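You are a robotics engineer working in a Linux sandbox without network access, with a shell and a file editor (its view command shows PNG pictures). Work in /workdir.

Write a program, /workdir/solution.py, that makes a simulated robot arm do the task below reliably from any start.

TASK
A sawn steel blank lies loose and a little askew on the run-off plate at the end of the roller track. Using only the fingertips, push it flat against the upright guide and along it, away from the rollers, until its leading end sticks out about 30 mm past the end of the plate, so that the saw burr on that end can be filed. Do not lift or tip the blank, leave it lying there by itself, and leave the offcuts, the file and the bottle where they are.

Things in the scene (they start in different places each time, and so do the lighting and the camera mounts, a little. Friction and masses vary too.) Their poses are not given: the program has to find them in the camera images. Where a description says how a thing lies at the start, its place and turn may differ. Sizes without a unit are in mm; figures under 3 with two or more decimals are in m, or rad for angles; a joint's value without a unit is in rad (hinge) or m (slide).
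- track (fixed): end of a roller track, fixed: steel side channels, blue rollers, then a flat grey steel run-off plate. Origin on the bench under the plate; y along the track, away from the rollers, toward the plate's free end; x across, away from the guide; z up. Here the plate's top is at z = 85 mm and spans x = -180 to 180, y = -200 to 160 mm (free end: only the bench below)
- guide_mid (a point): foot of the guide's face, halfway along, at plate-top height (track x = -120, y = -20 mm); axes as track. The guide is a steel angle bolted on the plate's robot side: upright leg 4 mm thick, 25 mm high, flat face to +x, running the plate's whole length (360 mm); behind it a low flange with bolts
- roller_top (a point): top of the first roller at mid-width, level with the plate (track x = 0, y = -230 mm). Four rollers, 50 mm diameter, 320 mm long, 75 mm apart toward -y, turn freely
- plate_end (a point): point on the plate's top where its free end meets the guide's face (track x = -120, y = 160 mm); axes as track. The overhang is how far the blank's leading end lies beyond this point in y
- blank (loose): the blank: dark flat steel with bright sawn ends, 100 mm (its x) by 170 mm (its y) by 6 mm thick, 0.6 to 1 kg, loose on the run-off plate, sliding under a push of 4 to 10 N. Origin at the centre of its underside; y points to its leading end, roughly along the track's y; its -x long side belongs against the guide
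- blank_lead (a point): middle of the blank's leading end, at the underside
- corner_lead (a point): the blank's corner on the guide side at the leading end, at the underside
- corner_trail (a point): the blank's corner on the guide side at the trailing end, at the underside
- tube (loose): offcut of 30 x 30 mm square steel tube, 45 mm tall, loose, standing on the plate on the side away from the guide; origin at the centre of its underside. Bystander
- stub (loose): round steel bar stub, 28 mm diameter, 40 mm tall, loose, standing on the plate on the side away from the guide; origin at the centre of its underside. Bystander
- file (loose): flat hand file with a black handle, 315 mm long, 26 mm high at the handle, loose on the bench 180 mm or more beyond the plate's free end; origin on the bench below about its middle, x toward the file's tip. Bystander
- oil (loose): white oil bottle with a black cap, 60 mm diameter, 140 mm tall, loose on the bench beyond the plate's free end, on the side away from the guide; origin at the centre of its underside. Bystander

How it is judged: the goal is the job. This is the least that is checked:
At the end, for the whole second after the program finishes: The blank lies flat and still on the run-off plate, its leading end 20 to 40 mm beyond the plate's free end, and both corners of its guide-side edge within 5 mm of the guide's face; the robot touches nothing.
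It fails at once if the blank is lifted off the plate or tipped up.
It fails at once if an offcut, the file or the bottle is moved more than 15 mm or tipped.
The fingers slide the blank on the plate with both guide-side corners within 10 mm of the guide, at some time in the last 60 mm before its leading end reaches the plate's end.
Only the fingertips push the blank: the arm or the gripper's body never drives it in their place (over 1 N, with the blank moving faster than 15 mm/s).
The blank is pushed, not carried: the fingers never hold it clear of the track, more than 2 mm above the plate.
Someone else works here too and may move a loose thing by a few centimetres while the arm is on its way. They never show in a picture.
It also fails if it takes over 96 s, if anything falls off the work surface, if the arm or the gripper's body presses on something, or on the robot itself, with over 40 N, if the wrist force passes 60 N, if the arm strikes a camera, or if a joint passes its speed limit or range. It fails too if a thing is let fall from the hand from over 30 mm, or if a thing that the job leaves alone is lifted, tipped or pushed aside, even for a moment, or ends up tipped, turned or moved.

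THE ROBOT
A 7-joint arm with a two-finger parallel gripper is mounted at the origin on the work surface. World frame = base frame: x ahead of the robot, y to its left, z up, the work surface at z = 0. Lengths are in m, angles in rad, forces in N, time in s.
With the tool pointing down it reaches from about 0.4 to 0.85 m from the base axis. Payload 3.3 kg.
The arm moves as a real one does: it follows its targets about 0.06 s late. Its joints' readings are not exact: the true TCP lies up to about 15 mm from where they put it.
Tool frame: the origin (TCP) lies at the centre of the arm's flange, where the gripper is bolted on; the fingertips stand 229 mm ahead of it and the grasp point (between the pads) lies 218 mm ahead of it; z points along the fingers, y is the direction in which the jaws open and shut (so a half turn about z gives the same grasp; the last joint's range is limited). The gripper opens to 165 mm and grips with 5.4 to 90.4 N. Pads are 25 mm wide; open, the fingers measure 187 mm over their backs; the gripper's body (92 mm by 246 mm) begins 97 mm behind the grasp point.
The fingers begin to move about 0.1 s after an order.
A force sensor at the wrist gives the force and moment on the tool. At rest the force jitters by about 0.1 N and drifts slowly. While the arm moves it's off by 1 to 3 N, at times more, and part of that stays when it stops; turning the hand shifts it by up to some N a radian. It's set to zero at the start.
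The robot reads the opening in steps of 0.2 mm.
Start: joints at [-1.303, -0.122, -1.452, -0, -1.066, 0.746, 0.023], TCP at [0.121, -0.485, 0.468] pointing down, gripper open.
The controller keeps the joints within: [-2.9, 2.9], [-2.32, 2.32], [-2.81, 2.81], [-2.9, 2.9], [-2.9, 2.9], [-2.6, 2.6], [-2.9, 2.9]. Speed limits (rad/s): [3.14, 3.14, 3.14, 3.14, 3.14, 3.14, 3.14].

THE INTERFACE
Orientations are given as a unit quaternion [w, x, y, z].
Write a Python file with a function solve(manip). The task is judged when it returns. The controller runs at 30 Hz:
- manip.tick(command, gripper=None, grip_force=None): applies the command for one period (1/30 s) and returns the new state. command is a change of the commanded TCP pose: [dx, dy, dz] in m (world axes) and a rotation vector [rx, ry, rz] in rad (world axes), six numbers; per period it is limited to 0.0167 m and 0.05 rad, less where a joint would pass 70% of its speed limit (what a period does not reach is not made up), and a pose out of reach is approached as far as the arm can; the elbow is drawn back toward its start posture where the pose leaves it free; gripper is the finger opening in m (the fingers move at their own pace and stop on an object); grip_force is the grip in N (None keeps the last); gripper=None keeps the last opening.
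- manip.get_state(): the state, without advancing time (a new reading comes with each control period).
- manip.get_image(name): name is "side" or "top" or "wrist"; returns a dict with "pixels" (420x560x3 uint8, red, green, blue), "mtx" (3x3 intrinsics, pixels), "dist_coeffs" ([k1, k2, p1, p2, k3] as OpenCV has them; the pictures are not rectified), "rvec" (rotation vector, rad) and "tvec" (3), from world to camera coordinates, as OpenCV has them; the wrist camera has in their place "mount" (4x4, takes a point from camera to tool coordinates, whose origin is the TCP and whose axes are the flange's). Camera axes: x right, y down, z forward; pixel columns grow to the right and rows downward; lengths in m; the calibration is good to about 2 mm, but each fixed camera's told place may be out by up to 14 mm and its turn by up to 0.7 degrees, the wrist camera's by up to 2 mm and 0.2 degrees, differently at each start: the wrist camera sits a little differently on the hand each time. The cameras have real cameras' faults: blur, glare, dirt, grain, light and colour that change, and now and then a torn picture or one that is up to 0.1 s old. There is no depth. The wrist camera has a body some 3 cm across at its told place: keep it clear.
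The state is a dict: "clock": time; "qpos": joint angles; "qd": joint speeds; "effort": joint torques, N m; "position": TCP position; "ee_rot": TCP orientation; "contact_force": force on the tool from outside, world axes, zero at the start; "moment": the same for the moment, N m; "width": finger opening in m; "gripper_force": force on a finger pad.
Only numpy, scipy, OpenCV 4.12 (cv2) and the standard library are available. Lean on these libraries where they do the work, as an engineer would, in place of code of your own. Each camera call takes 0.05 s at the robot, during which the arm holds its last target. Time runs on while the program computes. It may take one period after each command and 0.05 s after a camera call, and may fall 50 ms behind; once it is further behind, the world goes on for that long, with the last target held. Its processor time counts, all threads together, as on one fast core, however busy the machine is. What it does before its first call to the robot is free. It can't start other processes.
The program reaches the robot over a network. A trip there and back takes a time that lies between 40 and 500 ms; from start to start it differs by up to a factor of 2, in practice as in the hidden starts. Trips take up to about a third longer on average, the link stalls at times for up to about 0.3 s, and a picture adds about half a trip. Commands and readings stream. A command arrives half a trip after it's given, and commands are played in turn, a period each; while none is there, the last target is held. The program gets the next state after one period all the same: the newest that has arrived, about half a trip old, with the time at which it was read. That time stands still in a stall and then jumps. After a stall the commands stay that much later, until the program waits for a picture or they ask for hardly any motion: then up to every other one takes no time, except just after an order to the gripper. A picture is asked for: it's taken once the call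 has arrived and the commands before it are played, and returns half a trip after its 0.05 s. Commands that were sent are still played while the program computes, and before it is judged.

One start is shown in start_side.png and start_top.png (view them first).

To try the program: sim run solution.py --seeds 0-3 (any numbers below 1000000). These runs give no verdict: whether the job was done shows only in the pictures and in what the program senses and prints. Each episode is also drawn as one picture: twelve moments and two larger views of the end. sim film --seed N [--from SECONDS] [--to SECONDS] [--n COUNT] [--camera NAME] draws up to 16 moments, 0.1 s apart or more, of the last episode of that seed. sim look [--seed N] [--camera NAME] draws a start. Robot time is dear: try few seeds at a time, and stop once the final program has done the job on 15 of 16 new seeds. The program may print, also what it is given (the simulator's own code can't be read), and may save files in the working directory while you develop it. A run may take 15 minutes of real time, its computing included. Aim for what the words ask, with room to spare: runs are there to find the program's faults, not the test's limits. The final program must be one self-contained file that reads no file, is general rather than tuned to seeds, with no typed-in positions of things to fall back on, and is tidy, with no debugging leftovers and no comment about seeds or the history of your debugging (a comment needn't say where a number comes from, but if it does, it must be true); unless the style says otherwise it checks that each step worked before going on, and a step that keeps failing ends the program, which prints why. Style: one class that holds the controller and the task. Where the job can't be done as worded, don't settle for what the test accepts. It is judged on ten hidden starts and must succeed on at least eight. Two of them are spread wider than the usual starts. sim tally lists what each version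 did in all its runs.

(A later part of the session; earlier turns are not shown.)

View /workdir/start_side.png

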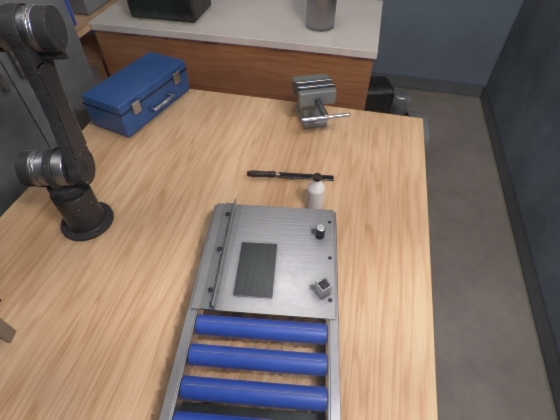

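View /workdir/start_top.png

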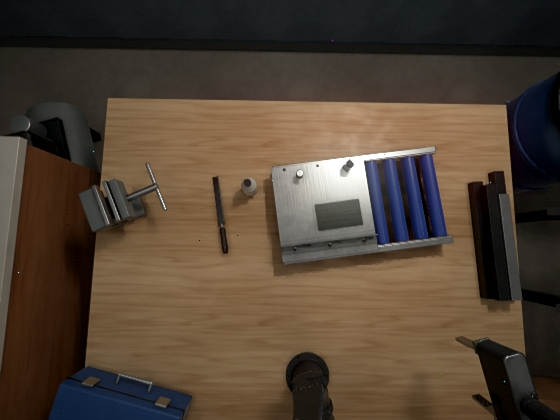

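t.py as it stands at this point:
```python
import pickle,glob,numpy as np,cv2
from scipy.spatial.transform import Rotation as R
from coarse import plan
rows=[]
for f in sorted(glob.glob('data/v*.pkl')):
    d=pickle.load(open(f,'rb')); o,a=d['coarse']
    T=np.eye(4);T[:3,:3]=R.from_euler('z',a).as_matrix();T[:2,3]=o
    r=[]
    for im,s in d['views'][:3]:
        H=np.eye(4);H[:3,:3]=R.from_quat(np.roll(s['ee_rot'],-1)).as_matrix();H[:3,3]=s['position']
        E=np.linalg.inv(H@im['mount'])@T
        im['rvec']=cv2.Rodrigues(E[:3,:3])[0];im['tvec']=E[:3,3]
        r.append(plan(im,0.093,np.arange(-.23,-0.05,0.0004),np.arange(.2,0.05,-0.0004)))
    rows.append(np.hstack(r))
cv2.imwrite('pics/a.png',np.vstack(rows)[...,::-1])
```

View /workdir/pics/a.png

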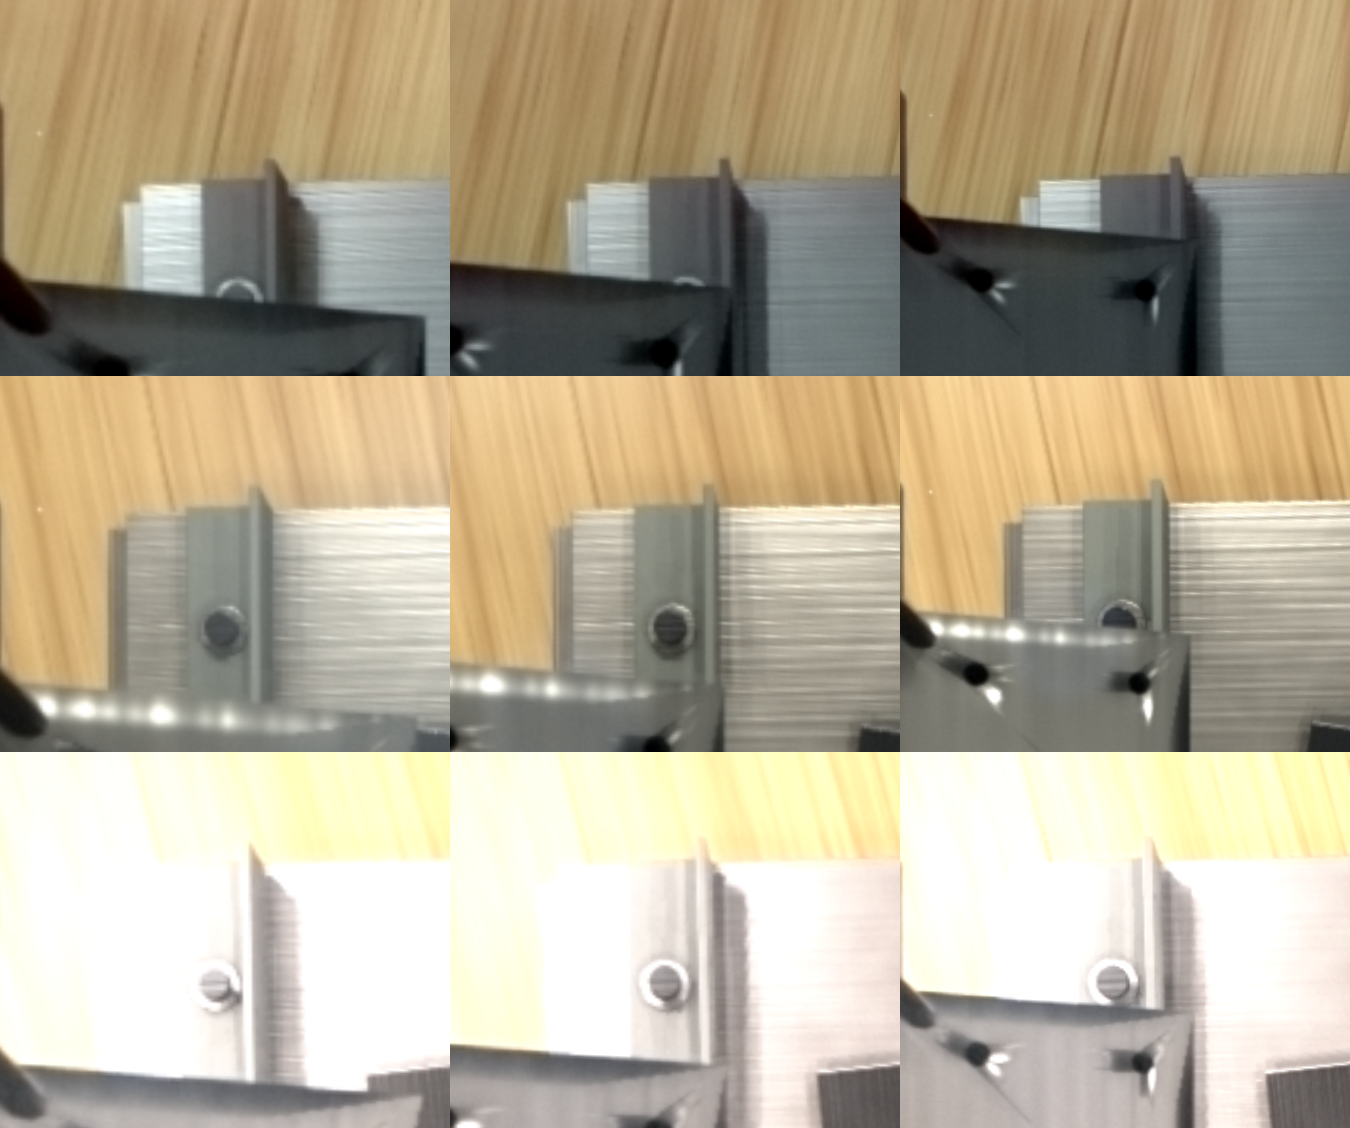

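```bash
cd /workdir; cat > solution.py <<'E'
"""Push a steel blank against the guide, then along it until it overhangs the plate.

The fixed cameras find the track roughly. The wrist camera then measures plate,
blank and offcuts, and the fingertips feel for the plate's height before they push.
Every push is followed by a new measurement, which decides what is done next.

Lengths are in m. Unless marked "world", positions are in the plate frame: the
track's axes, with z = 0 on the plate's top.
"""
import cv2
import numpy as np
from scipy.ndimage import gaussian_filter1d
from scipy.spatial.transform import Rotation

# Track
PLATE_HEIGHT = 0.085
PLATE_SIDE, PLATE_START, PLATE_END = 0.180, -0.200, 0.160
GUIDE_FACE = -0.120
ROLLERS_Y = -0.230 - 0.075 * np.arange(4)
ROLLER_RADIUS, ROLLER_HALF_LENGTH = 0.025, 0.160
LONG_EDGES = (  # (x, z) of the edges that run along the plate
    (GUIDE_FACE, 0.0), (GUIDE_FACE, 0.025), (GUIDE_FACE - 0.004, 0.025),  # upright
    (-0.154, 0.004),  # flange
    (-PLATE_SIDE, 0.0), (PLATE_SIDE, 0.0),
    (-0.190, -0.010), (0.190, -0.010),  # side channels
)

# Loose things
BLANK_HALF_WIDTH, BLANK_HALF_LENGTH, BLANK_THICKNESS = 0.050, 0.085, 0.006
TUBE_HALF_SIDE, TUBE_HEIGHT = 0.015, 0.045
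STUB_RADIUS, STUB_HEIGHT = 0.014, 0.040
OFFCUT_RADIUS = 0.022  # encloses either offcut

# Robot
PERIOD = 1 / 30
LINK_DELAY = 0.7  # s allowed for a command to show in the readings
FINGERTIP = np.array([0.0, 0.0, 0.229])  # in the tool frame
FINGER_HALF_WIDTH, FINGER_THICKNESS = 0.0125, 0.008
HAND_DOWN = Rotation.from_euler("y", np.pi)  # the jaws open along the track
HAND_IN_PICTURE = np.array([  # outline of what the hand hides from the wrist camera
    (0, 300), (115, 300), (115, 279), (180, 279), (186, 146), (352, 146),
    (356, 279), (428, 279), (428, 300), (560, 300), (560, 420), (0, 420)])

# Task
OVERHANG, OVERHANG_AIM, OVERHANG_LIMIT = 0.030, 0.004, 0.010
GAP_AIM, GAP_LIMIT = 0.003, 0.005
TRAVEL_HEIGHT, FEEL_HEIGHT, PUSH_HEIGHT = 0.070, 0.013, 0.002  # of the fingertips
STANDOFF = 0.012  # between finger and blank when the finger comes down
TRAVEL_SPEED, PUSH_SPEED, FEEL_SPEED = 0.35, 0.035, 0.005
TOUCH_FORCE, SEATED_FORCE, JAM_FORCE = 2.5, 14.0, 30.0
WIDE_VIEWS = ((0.0, -0.02, 0.23), (-0.09, -0.02, 0.23), (-0.16, -0.02, 0.23))
LANE_VIEWS = ((-0.14, 0.0, 0.16), (-0.18, 0.03, 0.19))
MIN_TRACK_FIT, MIN_BLANK_FIT, MIN_OFFCUT_FIT = 0.25, 0.45, 0.4
TRIES, MAX_PUSHES, LAST_PUSH_START = 3, 6, 76.0


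class StepFailed(Exception):
    """A step kept failing, so the task cannot go on."""


class BlankPusher:
    """Perception, arm control and task logic."""

    def __init__(self, manip):
        self.manip = manip
        self.state = manip.get_state()
        self.target_position = np.array(self.state["position"])  # commanded TCP, world
        self.target_turn = self.hand_turn()
        self.opening = 0.0
        self.plate = None  # 4x4, plate frame to world
        self.blank = None  # 4x4, the blank's top face to plate frame
        self.offcuts = {}  # name: (x, y)

    # ---------------------------------------------------------------- geometry

    @staticmethod
    def frame(x=0.0, y=0.0, z=0.0, yaw=0.0):
        """A level frame as a 4x4 matrix."""
        c, s = np.cos(yaw), np.sin(yaw)
        return np.array([[c, -s, 0, x], [s, c, 0, y], [0, 0, 1, z], [0, 0, 0, 1]])

    @staticmethod
    def rectangle(half_x, half_y):
        """Corners in counter-clockwise order."""
        return np.array([(1, -1), (1, 1), (-1, 1), (-1, -1)]) * (half_x, half_y)

    def on_blank(self, across, along):
        """(x, y) of a point of the blank, given in half widths and half lengths."""
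        return (self.blank @ [across * BLANK_HALF_WIDTH, along * BLANK_HALF_LENGTH, 0, 1])[:2]

    def gap(self):
        """The larger distance from the guide of the blank's two guide-side corners."""
        return max(self.on_blank(-1, end)[0] for end in (-1, 1)) - GUIDE_FACE

    def overhang(self):
        return self.on_blank(0, 1)[1] - PLATE_END

    # -------------------------------------------------------------- controller

    def hand_turn(self):
        return Rotation.from_quat(np.roll(self.state["ee_rot"], -1))

    def tip_of(self, position, turn):
        return self.plate[:3, :3].T @ (position + turn.apply(FINGERTIP) - self.plate[:3, 3])

    def tip(self):
        """The point midway between the fingertips, as read from the joints."""
        return self.tip_of(self.state["position"], self.hand_turn())

    def target_tip(self):
        return self.tip_of(self.target_position, self.target_turn)

    def force(self):
        return self.plate[:3, :3].T @ self.state["contact_force"]

    def working_turn(self):
        return Rotation.from_matrix(self.plate[:3, :3]) * HAND_DOWN

    def command(self, tip, turn=None):
        """Set the fingertips' target for one period."""
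        turn = self.target_turn if turn is None else turn
        position = (self.plate @ [*tip, 1])[:3] - turn.apply(FINGERTIP)
        change = np.r_[position - self.target_position, (turn * self.target_turn.inv()).as_rotvec()]
        self.state = self.manip.tick(change, gripper=self.opening)
        self.target_position, self.target_turn = position, turn

    def hold(self, seconds):
        """Keep still; return the force at the end."""
        forces = []
        for _ in range(round(seconds / PERIOD)):
            self.command(self.target_tip())
            forces.append(self.force())
        return np.median(forces[-5:], axis=0)

    def move(self, goal, speed=TRAVEL_SPEED):
        """Take the fingertips smoothly along a line, turning the hand square to the track."""
        start, start_turn = self.target_tip(), self.target_turn
        way = np.asarray(goal) - start
        swing = (self.working_turn() * start_turn.inv()).as_rotvec()
        seconds = 0.3 + np.pi / 2 * max(np.linalg.norm(way) / speed, np.linalg.norm(swing))
        for phase in np.linspace(0, np.pi, round(seconds / PERIOD) + 1)[1:]:
            share = (1 - np.cos(phase)) / 2
            self.command(start + share * way, Rotation.from_rotvec(share * swing) * start_turn)

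    def rise(self):
        x, y, z = self.target_tip()
        if z < TRAVEL_HEIGHT - 0.001:
            self.move((x, y, TRAVEL_HEIGHT), speed=0.2)

    def feel_plate(self, x, y):
        """Lower the fingertips until they touch; return that height, or None if it is no plate."""
        self.move((x, y, TRAVEL_HEIGHT))
        for _ in range(round(3.0 / PERIOD)):
            if abs(self.state["width"] - self.opening) < 0.004:
                break
            self.hold(PERIOD)
        else:
            raise StepFailed("the fingers do not reach their opening")
        self.move((x, y, FEEL_HEIGHT), speed=0.12)
        unloaded = self.hold(LINK_DELAY)
        pressed = 0
        for z in np.arange(FEEL_HEIGHT, -FEEL_HEIGHT, -FEEL_SPEED * PERIOD):
            self.command((x, y, z))
            pressed = pressed + 1 if self.force()[2] - unloaded[2] > TOUCH_FORCE else 0
            if pressed == 2:
                height = self.tip()[2]
                self.move((x, y, height + PUSH_HEIGHT))
                return height
        return None

    def slide(self, goal, height, creep, seat=False):
        """Push in a straight line at `height`, taking the last `creep` of the way slowly.

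        The push ends at `goal` or, with `seat`, where the blank comes to a stop near it.
        The fingers then back off. Returns whether the push ended as planned.
        """
        unloaded = self.hold(LINK_DELAY)
        start, z = self.target_tip()[:2], self.target_tip()[2]
        length = np.linalg.norm(goal - start)
        heading = (goal - start) / length
        travel, speed, planned = 0.0, 0.0, False
        while travel < length + 0.025:
            left = (goal - self.tip()[:2]) @ heading
            load = (unloaded - self.force())[:2] @ heading
            planned = (load > SEATED_FORCE and left < 0.006) if seat else left < 0.002
            if planned or left < -0.010 or np.linalg.norm(self.force() - unloaded) > JAM_FORCE:
                break
            wanted = np.clip(4 * (length - creep - travel), FEEL_SPEED, PUSH_SPEED)
            speed = min(wanted, speed + 0.1 * PERIOD)
            travel += speed * PERIOD
            # Joint friction puts the tip off its target by a good part of the blank's thickness.
            z = np.clip(z + (height - self.tip()[2]) * PERIOD, height - 0.003, height + 0.003)
            self.command((*(start + travel * heading), z))
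        # Unload the blank before rising, or the fingers would drag its edge up.
        self.move((*(self.tip()[:2] - 0.008 * heading), z), speed=0.05)
        return planned

    # -------------------------------------------------------------- perception

    @staticmethod
    def view(image, world_to_camera, hidden=None):
        """Undistorted log colours (NaN where nothing is seen) and the 3x4 projection."""
        colours = np.log(image["pixels"].astype(np.float32) + 12)
        if hidden is not None:
            colours[cv2.fillPoly(np.zeros(colours.shape[:2], np.uint8), [hidden], 1) > 0] = np.nan
        matrix = np.asarray(image["mtx"])
        maps = cv2.initUndistortRectifyMap(matrix, np.asarray(image["dist_coeffs"]), None, matrix,
                                           colours.shape[1::-1], cv2.CV_32FC1)
        colours = cv2.remap(colours, *maps, cv2.INTER_LINEAR, borderValue=(np.nan,) * 3)
        return colours, matrix @ world_to_camera[:3]

    def fixed_view(self, name):
        image = self.manip.get_image(name)
        turn = Rotation.from_rotvec(np.ravel(image["rvec"])).as_matrix()
        return self.view(image, np.c_[turn, np.ravel(image["tvec"])])

    def wrist_view(self, tip):
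        """Take a wrist picture with the fingertips at rest at `tip`."""
        self.move(tip)
        self.hold(0.4)
        image = self.manip.get_image("wrist")
        self.hold(2 * PERIOD)
        hand = np.eye(4)
        hand[:3, :3], hand[:3, 3] = self.hand_turn().as_matrix(), self.state["position"]
        return self.view(image, np.linalg.inv(hand @ image["mount"]), HAND_IN_PICTURE)

    @staticmethod
    def plan(view, frame, low, high, cell):
        """Resample a view on the plane z = 0 of a frame given in the world; rows run along y."""
        colours, projection = view
        grid = np.array([[cell, 0, low[0]], [0, cell, low[1]], [0, 0, 0], [0, 0, 1]])
        size = tuple(int(n) + 1 for n in np.round(np.subtract(high, low) / cell))
        return cv2.warpPerspective(colours, projection @ frame @ grid, size,
                                   flags=cv2.INTER_LINEAR | cv2.WARP_INVERSE_MAP,
                                   borderValue=(np.nan,) * 3)

    def match_track(self, views):
        """Search the bench for blue rollers next to a grey plate; return (frame, score)."""
        cell, low, high, half = 0.008, np.array([-0.1, -1.0]), np.array([1.4, 0.8]), 50
        plans = np.array([self.plan(v, self.frame(z=0.07), low, high, cell) for v in views])
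        tint = plans[..., 2] - plans[..., 0]
        blue = np.nan_to_num(np.clip((tint - 0.3) / 0.3, 0, 1)).mean(axis=0)
        grey = ((tint > -0.2) & (tint < 0.4) & (plans.mean(axis=-1) > 3.8)).mean(0, np.float32)
        steps = np.arange(-half, half + 1) * cell
        window = np.stack(np.meshgrid(steps, steps), axis=-1)
        tail = ROLLERS_Y[-1] - 2 * ROLLER_RADIUS
        middle = np.array([0, (tail + PLATE_END) / 2])
        found = []
        for yaw in np.radians(np.arange(-90, 91, 3)):
            turn = self.frame(yaw=yaw)[:2, :2]
            x, y = np.moveaxis(window @ turn + middle, -1, 0)
            track = (abs(x) < PLATE_SIDE + 0.02) & (y > tail) & (y < PLATE_END)
            plate = (abs(x) < PLATE_SIDE) & (y > PLATE_START) & (y < PLATE_END)
            rollers = ((abs(x) < ROLLER_HALF_LENGTH)
                       & (abs(y[..., None] - ROLLERS_Y).min(axis=-1) < ROLLER_RADIUS))
            scores = sum(cv2.matchTemplate(field, np.float32(pattern), cv2.TM_CCORR)
                         for field, pattern in ((blue, (2.0 * rollers - track) / rollers.sum()),
                                                (grey, 0.5 * plate / plate.sum())))
            _, score, _, where = cv2.minMaxLoc(scores)
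            origin = low + (np.array(where) + half) * cell - turn @ middle
            found.append((self.frame(*origin, PLATE_HEIGHT, yaw), score))
        return max(found, key=lambda match: match[1])

    def match_outline(self, views, corners, height, yaws, cell, dark):
        """Search above the plate for a level polygon; return (frame, score from 0 to 1).

        A `dark` polygon must be darker than its surroundings; otherwise any contrast counts.
        Directions are complex numbers, so that squaring one drops its sign.
        """
        low, high = np.array([-0.20, -0.30]), np.array([0.22, 0.28])
        power = 1 if dark else 2
        slopes = []
        for view in views:
            grey = self.plan(view, self.plate @ self.frame(z=height), low, high, cell).mean(axis=-1)
            slopes.append(cv2.Sobel(grey, -1, 1, 0) / 8 + 1j * cv2.Sobel(grey, -1, 0, 1) / 8)
        seen = np.maximum(np.isfinite(slopes).sum(axis=0), 1)
        slopes = np.nan_to_num(slopes)
        strength = abs(slopes) / (abs(slopes) + (0.05 if dark else 0.015))
        field = (strength * np.exp(1j * power * np.angle(slopes))).sum(axis=0) / seen
        field = np.float32(np.dstack([field.real, field.imag]))

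        corners = corners @ [1, 1j] / cell
        sides = np.roll(corners, -1) - corners
        shares = np.linspace(0, 1, 2 * int(abs(sides).max()) + 3)[1:-1]
        points = (corners[:, None] + sides[:, None] * shares).ravel()
        normals = np.repeat(-1j * sides / abs(sides), len(shares))
        half = int(abs(corners).max()) + 1
        found = []
        for yaw in yaws:
            turn = np.exp(1j * yaw)
            cells = np.round(points * turn) + half * (1 + 1j)
            pattern = np.zeros((2 * half + 1,) * 2, complex)
            np.add.at(pattern, (cells.imag.astype(int), cells.real.astype(int)),
                      (normals * turn) ** power / len(points))
            pattern = np.float32(np.dstack([pattern.real, pattern.imag]))
            _, score, _, where = cv2.minMaxLoc(cv2.matchTemplate(field, pattern, cv2.TM_CCORR))
            found.append((self.frame(*(low + (np.array(where) + half) * cell), height, yaw), score))
        return max(found, key=lambda match: match[1])

    def edge_profiles(self, view, pose, edge, span, cell, dark):
        """Edge strength across each short, visible piece of an edge of a thing at `pose` (world).

        Yields the profile, and how far the edge shifts in it per unit of x, y, z and yaw.
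        """
        start, end = np.array(edge)
        length = np.linalg.norm(end - start)
        along = (end - start) / length
        normal = np.array([along[1], -along[0], 0])
        strip = self.plan(view, pose @ self.frame(*start, np.arctan2(normal[1], normal[0])),
                          (-span, 0), (span, length), cell)
        projection = view[1] @ pose
        eye = -np.linalg.solve(projection[:, :3], projection[:, 3])
        count = round(length / 0.025)
        for index, piece in enumerate(np.array_split(strip, count)):
            slope = gaussian_filter1d(piece.mean(axis=0), 0.0007 / cell, axis=0, order=1) / cell
            brightness, tint = slope.mean(axis=1), slope[:, 0] - slope[:, 2]
            if np.isnan(brightness[len(brightness) // 2]):
                continue
            strength = np.nan_to_num(brightness.clip(0) if dark else np.hypot(brightness, 2 * tint))
            point = start + along * length * (index + 0.5) / count
            ray = point - eye
            lever = point[0] * normal[1] - point[1] * normal[0]
            yield strength / (strength + 80), (*normal[:2], -ray @ normal / ray[2], lever)

    def fit_edges(self, views, pose, edges, shift, lift, swing, dark=False):
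        """Refine a world pose so that its edges, each along x or y, lie on edges in the views.

        Searches +-shift sideways, +-lift in height and +-swing in yaw. Returns the pose and
        the mean edge strength (0 to 1) in the weaker of the two directions.
        """
        cell, span = 0.0005, shift + lift + 0.25 * swing
        pieces = [piece for view in views for edge in edges
                  for piece in self.edge_profiles(view, pose, edge, span, cell, dark)]
        shifts = np.arange(-shift, shift + cell / 2, cell)
        trials = np.array([(z, yaw) for z in np.unique(np.linspace(-lift, lift, 17))
                           for yaw in np.linspace(-swing, swing, 25)])
        scores = []
        for axis in (0, 1):
            facing = [piece for piece in pieces if abs(piece[1][axis]) > 0.5]
            if len(facing) < 2:
                return pose, 0.0
            total = 0
            for profile, rates in facing:
                offsets = (trials @ rates[2:])[:, None] + rates[axis] * shifts
                total = total + np.interp(offsets, np.arange(len(profile)) * cell - span, profile)
            scores.append(total / len(facing))
        scores = np.array(scores)  # axis, trial, shift
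        best = scores.max(axis=2).sum(axis=0).argmax()
        change = self.frame(*shifts[scores[:, best].argmax(axis=1)], *trials[best])
        return pose @ change, scores[:, best].max(axis=1).min()

    def measure_plate(self, views, rough):
        """Update the plate's pose, if the views show it clearly."""
        edges = [((x, PLATE_START, z), (x, PLATE_END, z)) for x, z in LONG_EDGES]
        edges += [((-PLATE_SIDE, y, 0), (PLATE_SIDE, y, 0)) for y in (PLATE_START, PLATE_END)]
        pose = self.plate
        if rough:
            pose, _ = self.fit_edges(views, pose, edges, shift=0.040, lift=0.024, swing=0.08)
        pose, fit = self.fit_edges(views, pose, edges, shift=0.003, lift=0.004, swing=0.01)
        if fit > MIN_TRACK_FIT:
            self.plate = pose
        return fit > MIN_TRACK_FIT

    def measure_blank(self, views):
        """Update the blank's pose, if the views show it clearly."""
        corners = self.rectangle(BLANK_HALF_WIDTH, BLANK_HALF_LENGTH)
        rough, _ = self.match_outline(views, corners, BLANK_THICKNESS,
                                      np.radians(np.arange(-45, 46, 1.5)), 0.002, dark=True)
        edges = [((*corners[i - 1], 0), (*corners[i], 0)) for i in range(4)]
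        pose, fit = self.fit_edges(views, self.plate @ rough, edges,
                                   shift=0.004, lift=0.0, swing=0.03, dark=True)
        if fit > MIN_BLANK_FIT:
            self.blank = np.linalg.inv(self.plate) @ pose
        return fit > MIN_BLANK_FIT

    def measure_offcuts(self, views):
        """Update the place of each offcut whose top the views show."""
        angles = np.linspace(0, 2 * np.pi, 32, endpoint=False)
        circle = STUB_RADIUS * np.c_[np.cos(angles), np.sin(angles)]
        square = self.rectangle(TUBE_HALF_SIDE, TUBE_HALF_SIDE)
        for name, corners, height, yaws in (
                ("stub", circle, STUB_HEIGHT, [0.0]),
                ("tube", square, TUBE_HEIGHT, np.radians(np.arange(0, 90, 6)))):
            pose, fit = self.match_outline(views, corners, height, yaws, 0.001, dark=False)
            if fit > MIN_OFFCUT_FIT:
                self.offcuts[name] = pose[:2, 3]

    # -------------------------------------------------------------------- task

    def find_track(self):
        for _ in range(TRIES):
            self.plate, score = self.match_track([self.fixed_view("top"), self.fixed_view("side")])
            if score > 0.5:
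                return
        raise StepFailed("the fixed cameras do not show the roller track")

    def survey(self, wide):
        """Measure plate and blank from above: the whole plate, or the lane beside the guide."""
        self.opening = 0.0
        for _ in range(TRIES):
            views = [self.wrist_view(tip) for tip in (WIDE_VIEWS if wide else LANE_VIEWS)]
            if self.measure_plate(views, rough=wide) and self.measure_blank(views):
                if wide:
                    self.measure_offcuts(views)
                return
            wide = True
        raise StepFailed("the wrist camera does not show the plate and the blank clearly")

    def look_closely(self):
        """Look again from just above the blank, in case something has been moved."""
        for _ in range(TRIES):
            views = [self.wrist_view((*self.on_blank(0.3, 0), TRAVEL_HEIGHT))]
            if self.measure_blank(views):
                self.measure_offcuts(views)
                return
            self.survey(wide=True)
        raise StepFailed("the blank cannot be made out from close by")

    def choose_landing(self):
        """Where to set the fingers down beside the blank, clear of the offcuts: (x, y, opening)."""
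        (x0, y0), (x1, y1) = self.on_blank(1, -1), self.on_blank(1, 1)
        options = []
        for standoff in (STANDOFF, STANDOFF / 2):
            for opening in (0.08, 0.06, 0.10, 0.12, 0.04, 0.0):
                for aside in (0.0, -opening / 6, opening / 6):
                    y = self.blank[1, 3] + aside
                    fingers = y + np.array([-0.5, 0.5]) * (opening + FINGER_THICKNESS)
                    x = np.interp(fingers, (y0, y1), (x0, x1)).max() + standoff + FINGER_HALF_WIDTH
                    room = 0.012  # more than this is no better
                    for offcut in self.offcuts.values():
                        apart = (abs(offcut[0] - x) - FINGER_HALF_WIDTH,
                                 abs(offcut[1] - fingers).min() - FINGER_THICKNESS)
                        room = min(room, np.linalg.norm(np.maximum(apart, 0)) - OFFCUT_RADIUS)
                    options.append((room, (x, y, opening)))
        room, landing = max(options, key=lambda option: option[0])
        if room < 0:
            raise StepFailed("the offcuts leave the fingers no room beside the blank")
        return landing

    def push_to_guide(self):
        """Push the blank's outer side with spread fingers until it seats on the guide."""
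        self.look_closely()
        x, y, self.opening = self.choose_landing()
        floor = self.feel_plate(x, y)
        goal = np.array([GUIDE_FACE + 2 * BLANK_HALF_WIDTH + FINGER_HALF_WIDTH, y])
        return floor is not None and self.slide(goal, floor + PUSH_HEIGHT, creep=0.004, seat=True)

    def push_along_guide(self):
        """Push an end of the blank with shut fingers until the overhang is right.

        Pushing outside the middle turns the far end toward the guide, and a path that
        closes slightly on the guide keeps the near end there.
        """
        way = OVERHANG - self.overhang()
        sense = np.sign(way)
        contact = self.on_blank(0.3, -sense) - (0, sense * FINGER_THICKNESS)
        x, y = contact - (0, sense * STANDOFF)
        goal = contact + (-0.025 * abs(way), way)
        if sense < 0:  # too far out: the fingers come down beyond the plate
            self.move((x, y, TRAVEL_HEIGHT))
            self.move((x, y, -PUSH_HEIGHT), speed=0.08)
            return self.slide(goal, -PUSH_HEIGHT, creep=0.002)
        floor = self.feel_plate(x, y)
        return floor is not None and self.slide(goal, floor + PUSH_HEIGHT, creep=0.002)

    def run(self):
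        self.find_track()
        self.survey(wide=True)
        for _ in range(MAX_PUSHES):
            seated = self.gap() < GAP_AIM
            done = seated and abs(self.overhang() - OVERHANG) < OVERHANG_AIM
            if done or self.state["clock"] > LAST_PUSH_START:
                break
            push = self.push_along_guide if seated else self.push_to_guide
            planned = push()
            if not planned:
                print(f"{push.__name__} did not end as planned; measuring afresh")
            self.rise()
            self.survey(wide=not planned)
        result = f"overhang {self.overhang() * 1e3:.1f} mm, gap to the guide {self.gap() * 1e3:.1f} mm"
        if self.gap() > GAP_LIMIT or abs(self.overhang() - OVERHANG) > OVERHANG_LIMIT:
            raise StepFailed(f"repeated pushes did not bring the blank into place ({result})")
        print(f"Done: {result}")


def solve(manip):
    try:
        BlankPusher(manip).run()
    except StepFailed as reason:
        print(f"Stopped: {reason}")
E
cat > off.py <<'E'
import pickle,glob,numpy as np,cv2,time
from solution import *
np.set_printoptions(precision=4,suppress=True,linewidth=150)
class P(BlankPusher):
    def __init__(s): s.offcuts={}; s.blank=None
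    def fit_edges(s,*a,**k):
        p,f=super().fit_edges(*a,**k); print('   fit',k.get('dark'),p[:3,3],round(np.degrees(np.arctan2(p[1,0],p[0,0])),2),round(f,2)); return p,f
    def match_outline(s,*a,**k):
        p,f=super().match_outline(*a,**k); print('   match',p[:3,3],round(f,2)); return p,f
def draw(p,v):
    im=np.uint8(np.clip(np.nan_to_num(np.exp(v[0])-12),0,255))[:310]; im=cv2.resize(im,None,fx=1.5,fy=1.5)
    def pt(X,c,r=1):
        u=v[1]@p.plate@[*X,1]; u=(u[:2]/u[2]+.5)*1.5-.5; cv2.circle(im,tuple(int(round(a)) for a in u),r,c,-1)
    for x,z in LONG_EDGES:
        for y in np.arange(-.2,.161,.03): pt((x,y,z),(255,0,0))
    for y in(-.2,.16):
        for x in np.arange(-.18,.181,.02): pt((x,y,0),(255,0,0))
    for t in np.linspace(-1,1,7):
        for q in((t,1),(t,-1),(1,t),(-1,t)): pt((*p.on_blank(*q),.006),(0,255,0))
    for o in p.offcuts.values(): pt((*o,.042),(255,0,255),3)
    return im[...,::-1]
if __name__=='__main__':
  rows=[]
  for f in sorted(glob.glob('data/v*.pkl')):
    d=pickle.load(open(f,'rb')); p=P(); t=time.time()
    p.plate,sc=p.match_track([p.view(d[n],np.c_[cv2.Rodrigues(d[n]['rvec'])[0],d[n]['tvec']]) for n in('top','side')]); print(f,p.plate[:3,3],sc)
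    V=[]
    for im,s in d['views']+[d['touch'][::2]]:
        H=np.eye(4);H[:3,:3]=Rotation.from_quat(np.roll(s['ee_rot'],-1)).as_matrix();H[:3,3]=s['position']
        V.append(p.view(im,np.linalg.inv(H@im['mount']),HAND_IN_PICTURE))
    p.measure_plate(V[:2],True);p.measure_blank(V[:2]);p.measure_offcuts(V[:2]);p.measure_offcuts(V[4:]); print('touch z',s['position'][2]-.229,time.time()-t)
    rows.append(np.hstack([draw(p,V[i]) for i in(1,4)]))
    p.measure_blank(V[2:3]);p.measure_blank(V[3:4])
  cv2.imwrite('pics/a.png',np.vstack(rows))
E
python3 off.py
```

View /workdir/pics/a.png

```text
data/v58465710.pkl [ 0.5841 -0.0073  0.085 ] 0.8663227558135986
   fit None [ 0.5973 -0.0428  0.091 ] 12.76 0.43
   fit None [ 0.5977 -0.0422  0.0915] 12.81 0.55
   match [-0.034 -0.042  0.006] 0.75
   fit True [ 0.5747 -0.09    0.0975] 10.74 0.57
   match [-0.134 -0.267  0.04 ] 0.39
   match [-0.069  0.027  0.045] 0.46
   match [0.142 0.097 0.04 ] 0.73
   match [0.136 0.1   0.045] 0.45
touch z 0.09233612779091113 1.253774642944336
   match [-0.034 -0.042  0.006] 0.55
   fit True [ 0.5741 -0.0896  0.0975] 11.31 0.8
   match [-0.034 -0.04   0.006] 0.56
   fit True [ 0.5741 -0.0896  0.0975] 11.31 0.8
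data/v66334708.pkl [0.6639 0.0167 0.085 ] 1.2840681076049805
   fit None [0.6597 0.0069 0.094 ] -11.62 0.43
   fit None [0.6602 0.0068 0.094 ] -11.81 0.46
   match [-0.028 -0.016  0.006] 0.76
   fit True [ 0.6292 -0.0041  0.1   ] -20.81 0.54
   match [-0.137 -0.198  0.04 ] 0.35
   match [-0.055  0.047  0.045] 0.44
   match [0.139 0.081 0.04 ] 0.5
   match [0.137 0.086 0.045] 0.7
touch z 0.09320154563425928 1.2404282093048096
   match [-0.03  -0.014  0.006] 0.5
   fit True [ 0.629  -0.0023  0.1   ] -20.81 0.66
   match [-0.03  -0.014  0.006] 0.61
   fit True [ 0.6284 -0.0025  0.1   ] -20.81 0.69
data/v72000185.pkl [0.7206 0.0146 0.085 ] 1.221764087677002
   fit None [0.7182 0.0153 0.094 ] -13.47 0.35
   fit None [0.7182 0.0153 0.094 ] -13.47 0.38
   match [-0.024 -0.006  0.006] 0.78
   fit True [0.6935 0.012  0.1   ] -8.97 0.54
   match [-0.071  0.055  0.04 ] 0.33
   match [-0.088 -0.031  0.045] 0.49
   match [0.146 0.02  0.04 ] 0.42
   match [0.147 0.026 0.045] 0.52
touch z 0.09367843096393227 1.2426748275756836
   match [-0.026 -0.006  0.006] 0.49
   fit True [0.693  0.0148 0.1   ] -8.97 0.5
   match [-0.024 -0.006  0.006] 0.61
   fit True [0.6941 0.0159 0.1   ] -9.69 0.57
```

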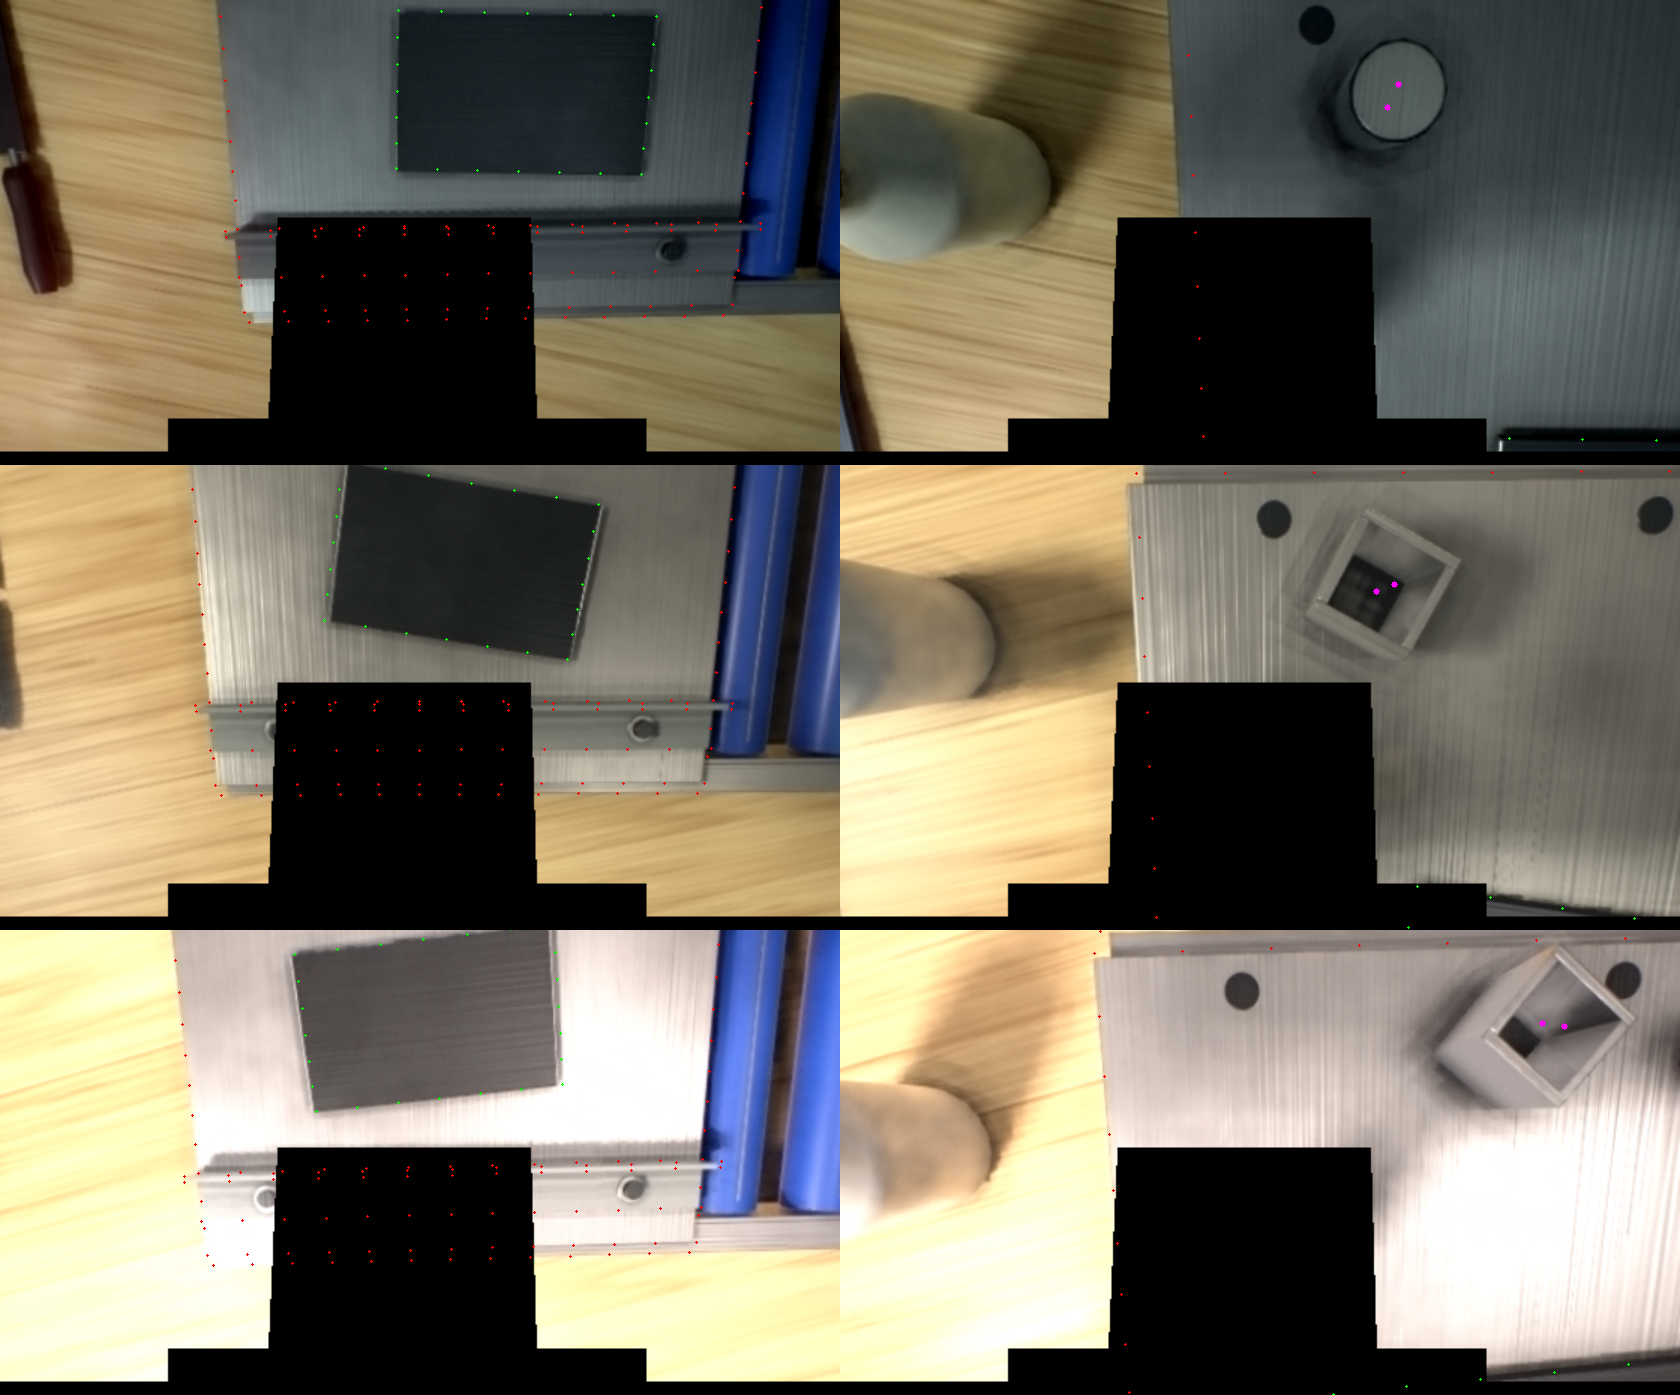

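```bash
cd /workdir; cat > t.py <<'E'
from off import *
rows=[]
for f in sorted(glob.glob('data/v*.pkl')):
    d=pickle.load(open(f,'rb')); p=P(); r=[]
    for n in('top','side'):
        v=p.view(d[n],np.c_[cv2.Rodrigues(d[n]['rvec'])[0],d[n]['tvec']]); m=p.match_track([v]);print(n,m[0][:2,3],m[1])
        a=np.nan_to_num(p.plan(v,p.frame(z=.07),(.25,-.65),(1.,.3),.0025))
        r+=[np.uint8(np.clip(np.exp(a)-12,0,255))[...,::-1],cv2.applyColorMap(np.uint8(np.clip((a[...,2]-a[...,0]+.5)*128,0,255)),cv2.COLORMAP_JET)]
    rows.append(np.hstack(r))
cv2.imwrite('pics/a.png',np.vstack(rows))
E
python3 t.py
```

View /workdir/pics/a.png

```text
top [ 0.5841 -0.0073] 1.2351367473602295
side [ 0.5921 -0.0473] 1.153917670249939
top [0.6719 0.0087] 1.2280588150024414
side [0.6639 0.0167] 1.3413118124008179
top [0.7286 0.0146] 1.3118174076080322
side [0.7046 0.0146] 1.2595913410186768
```

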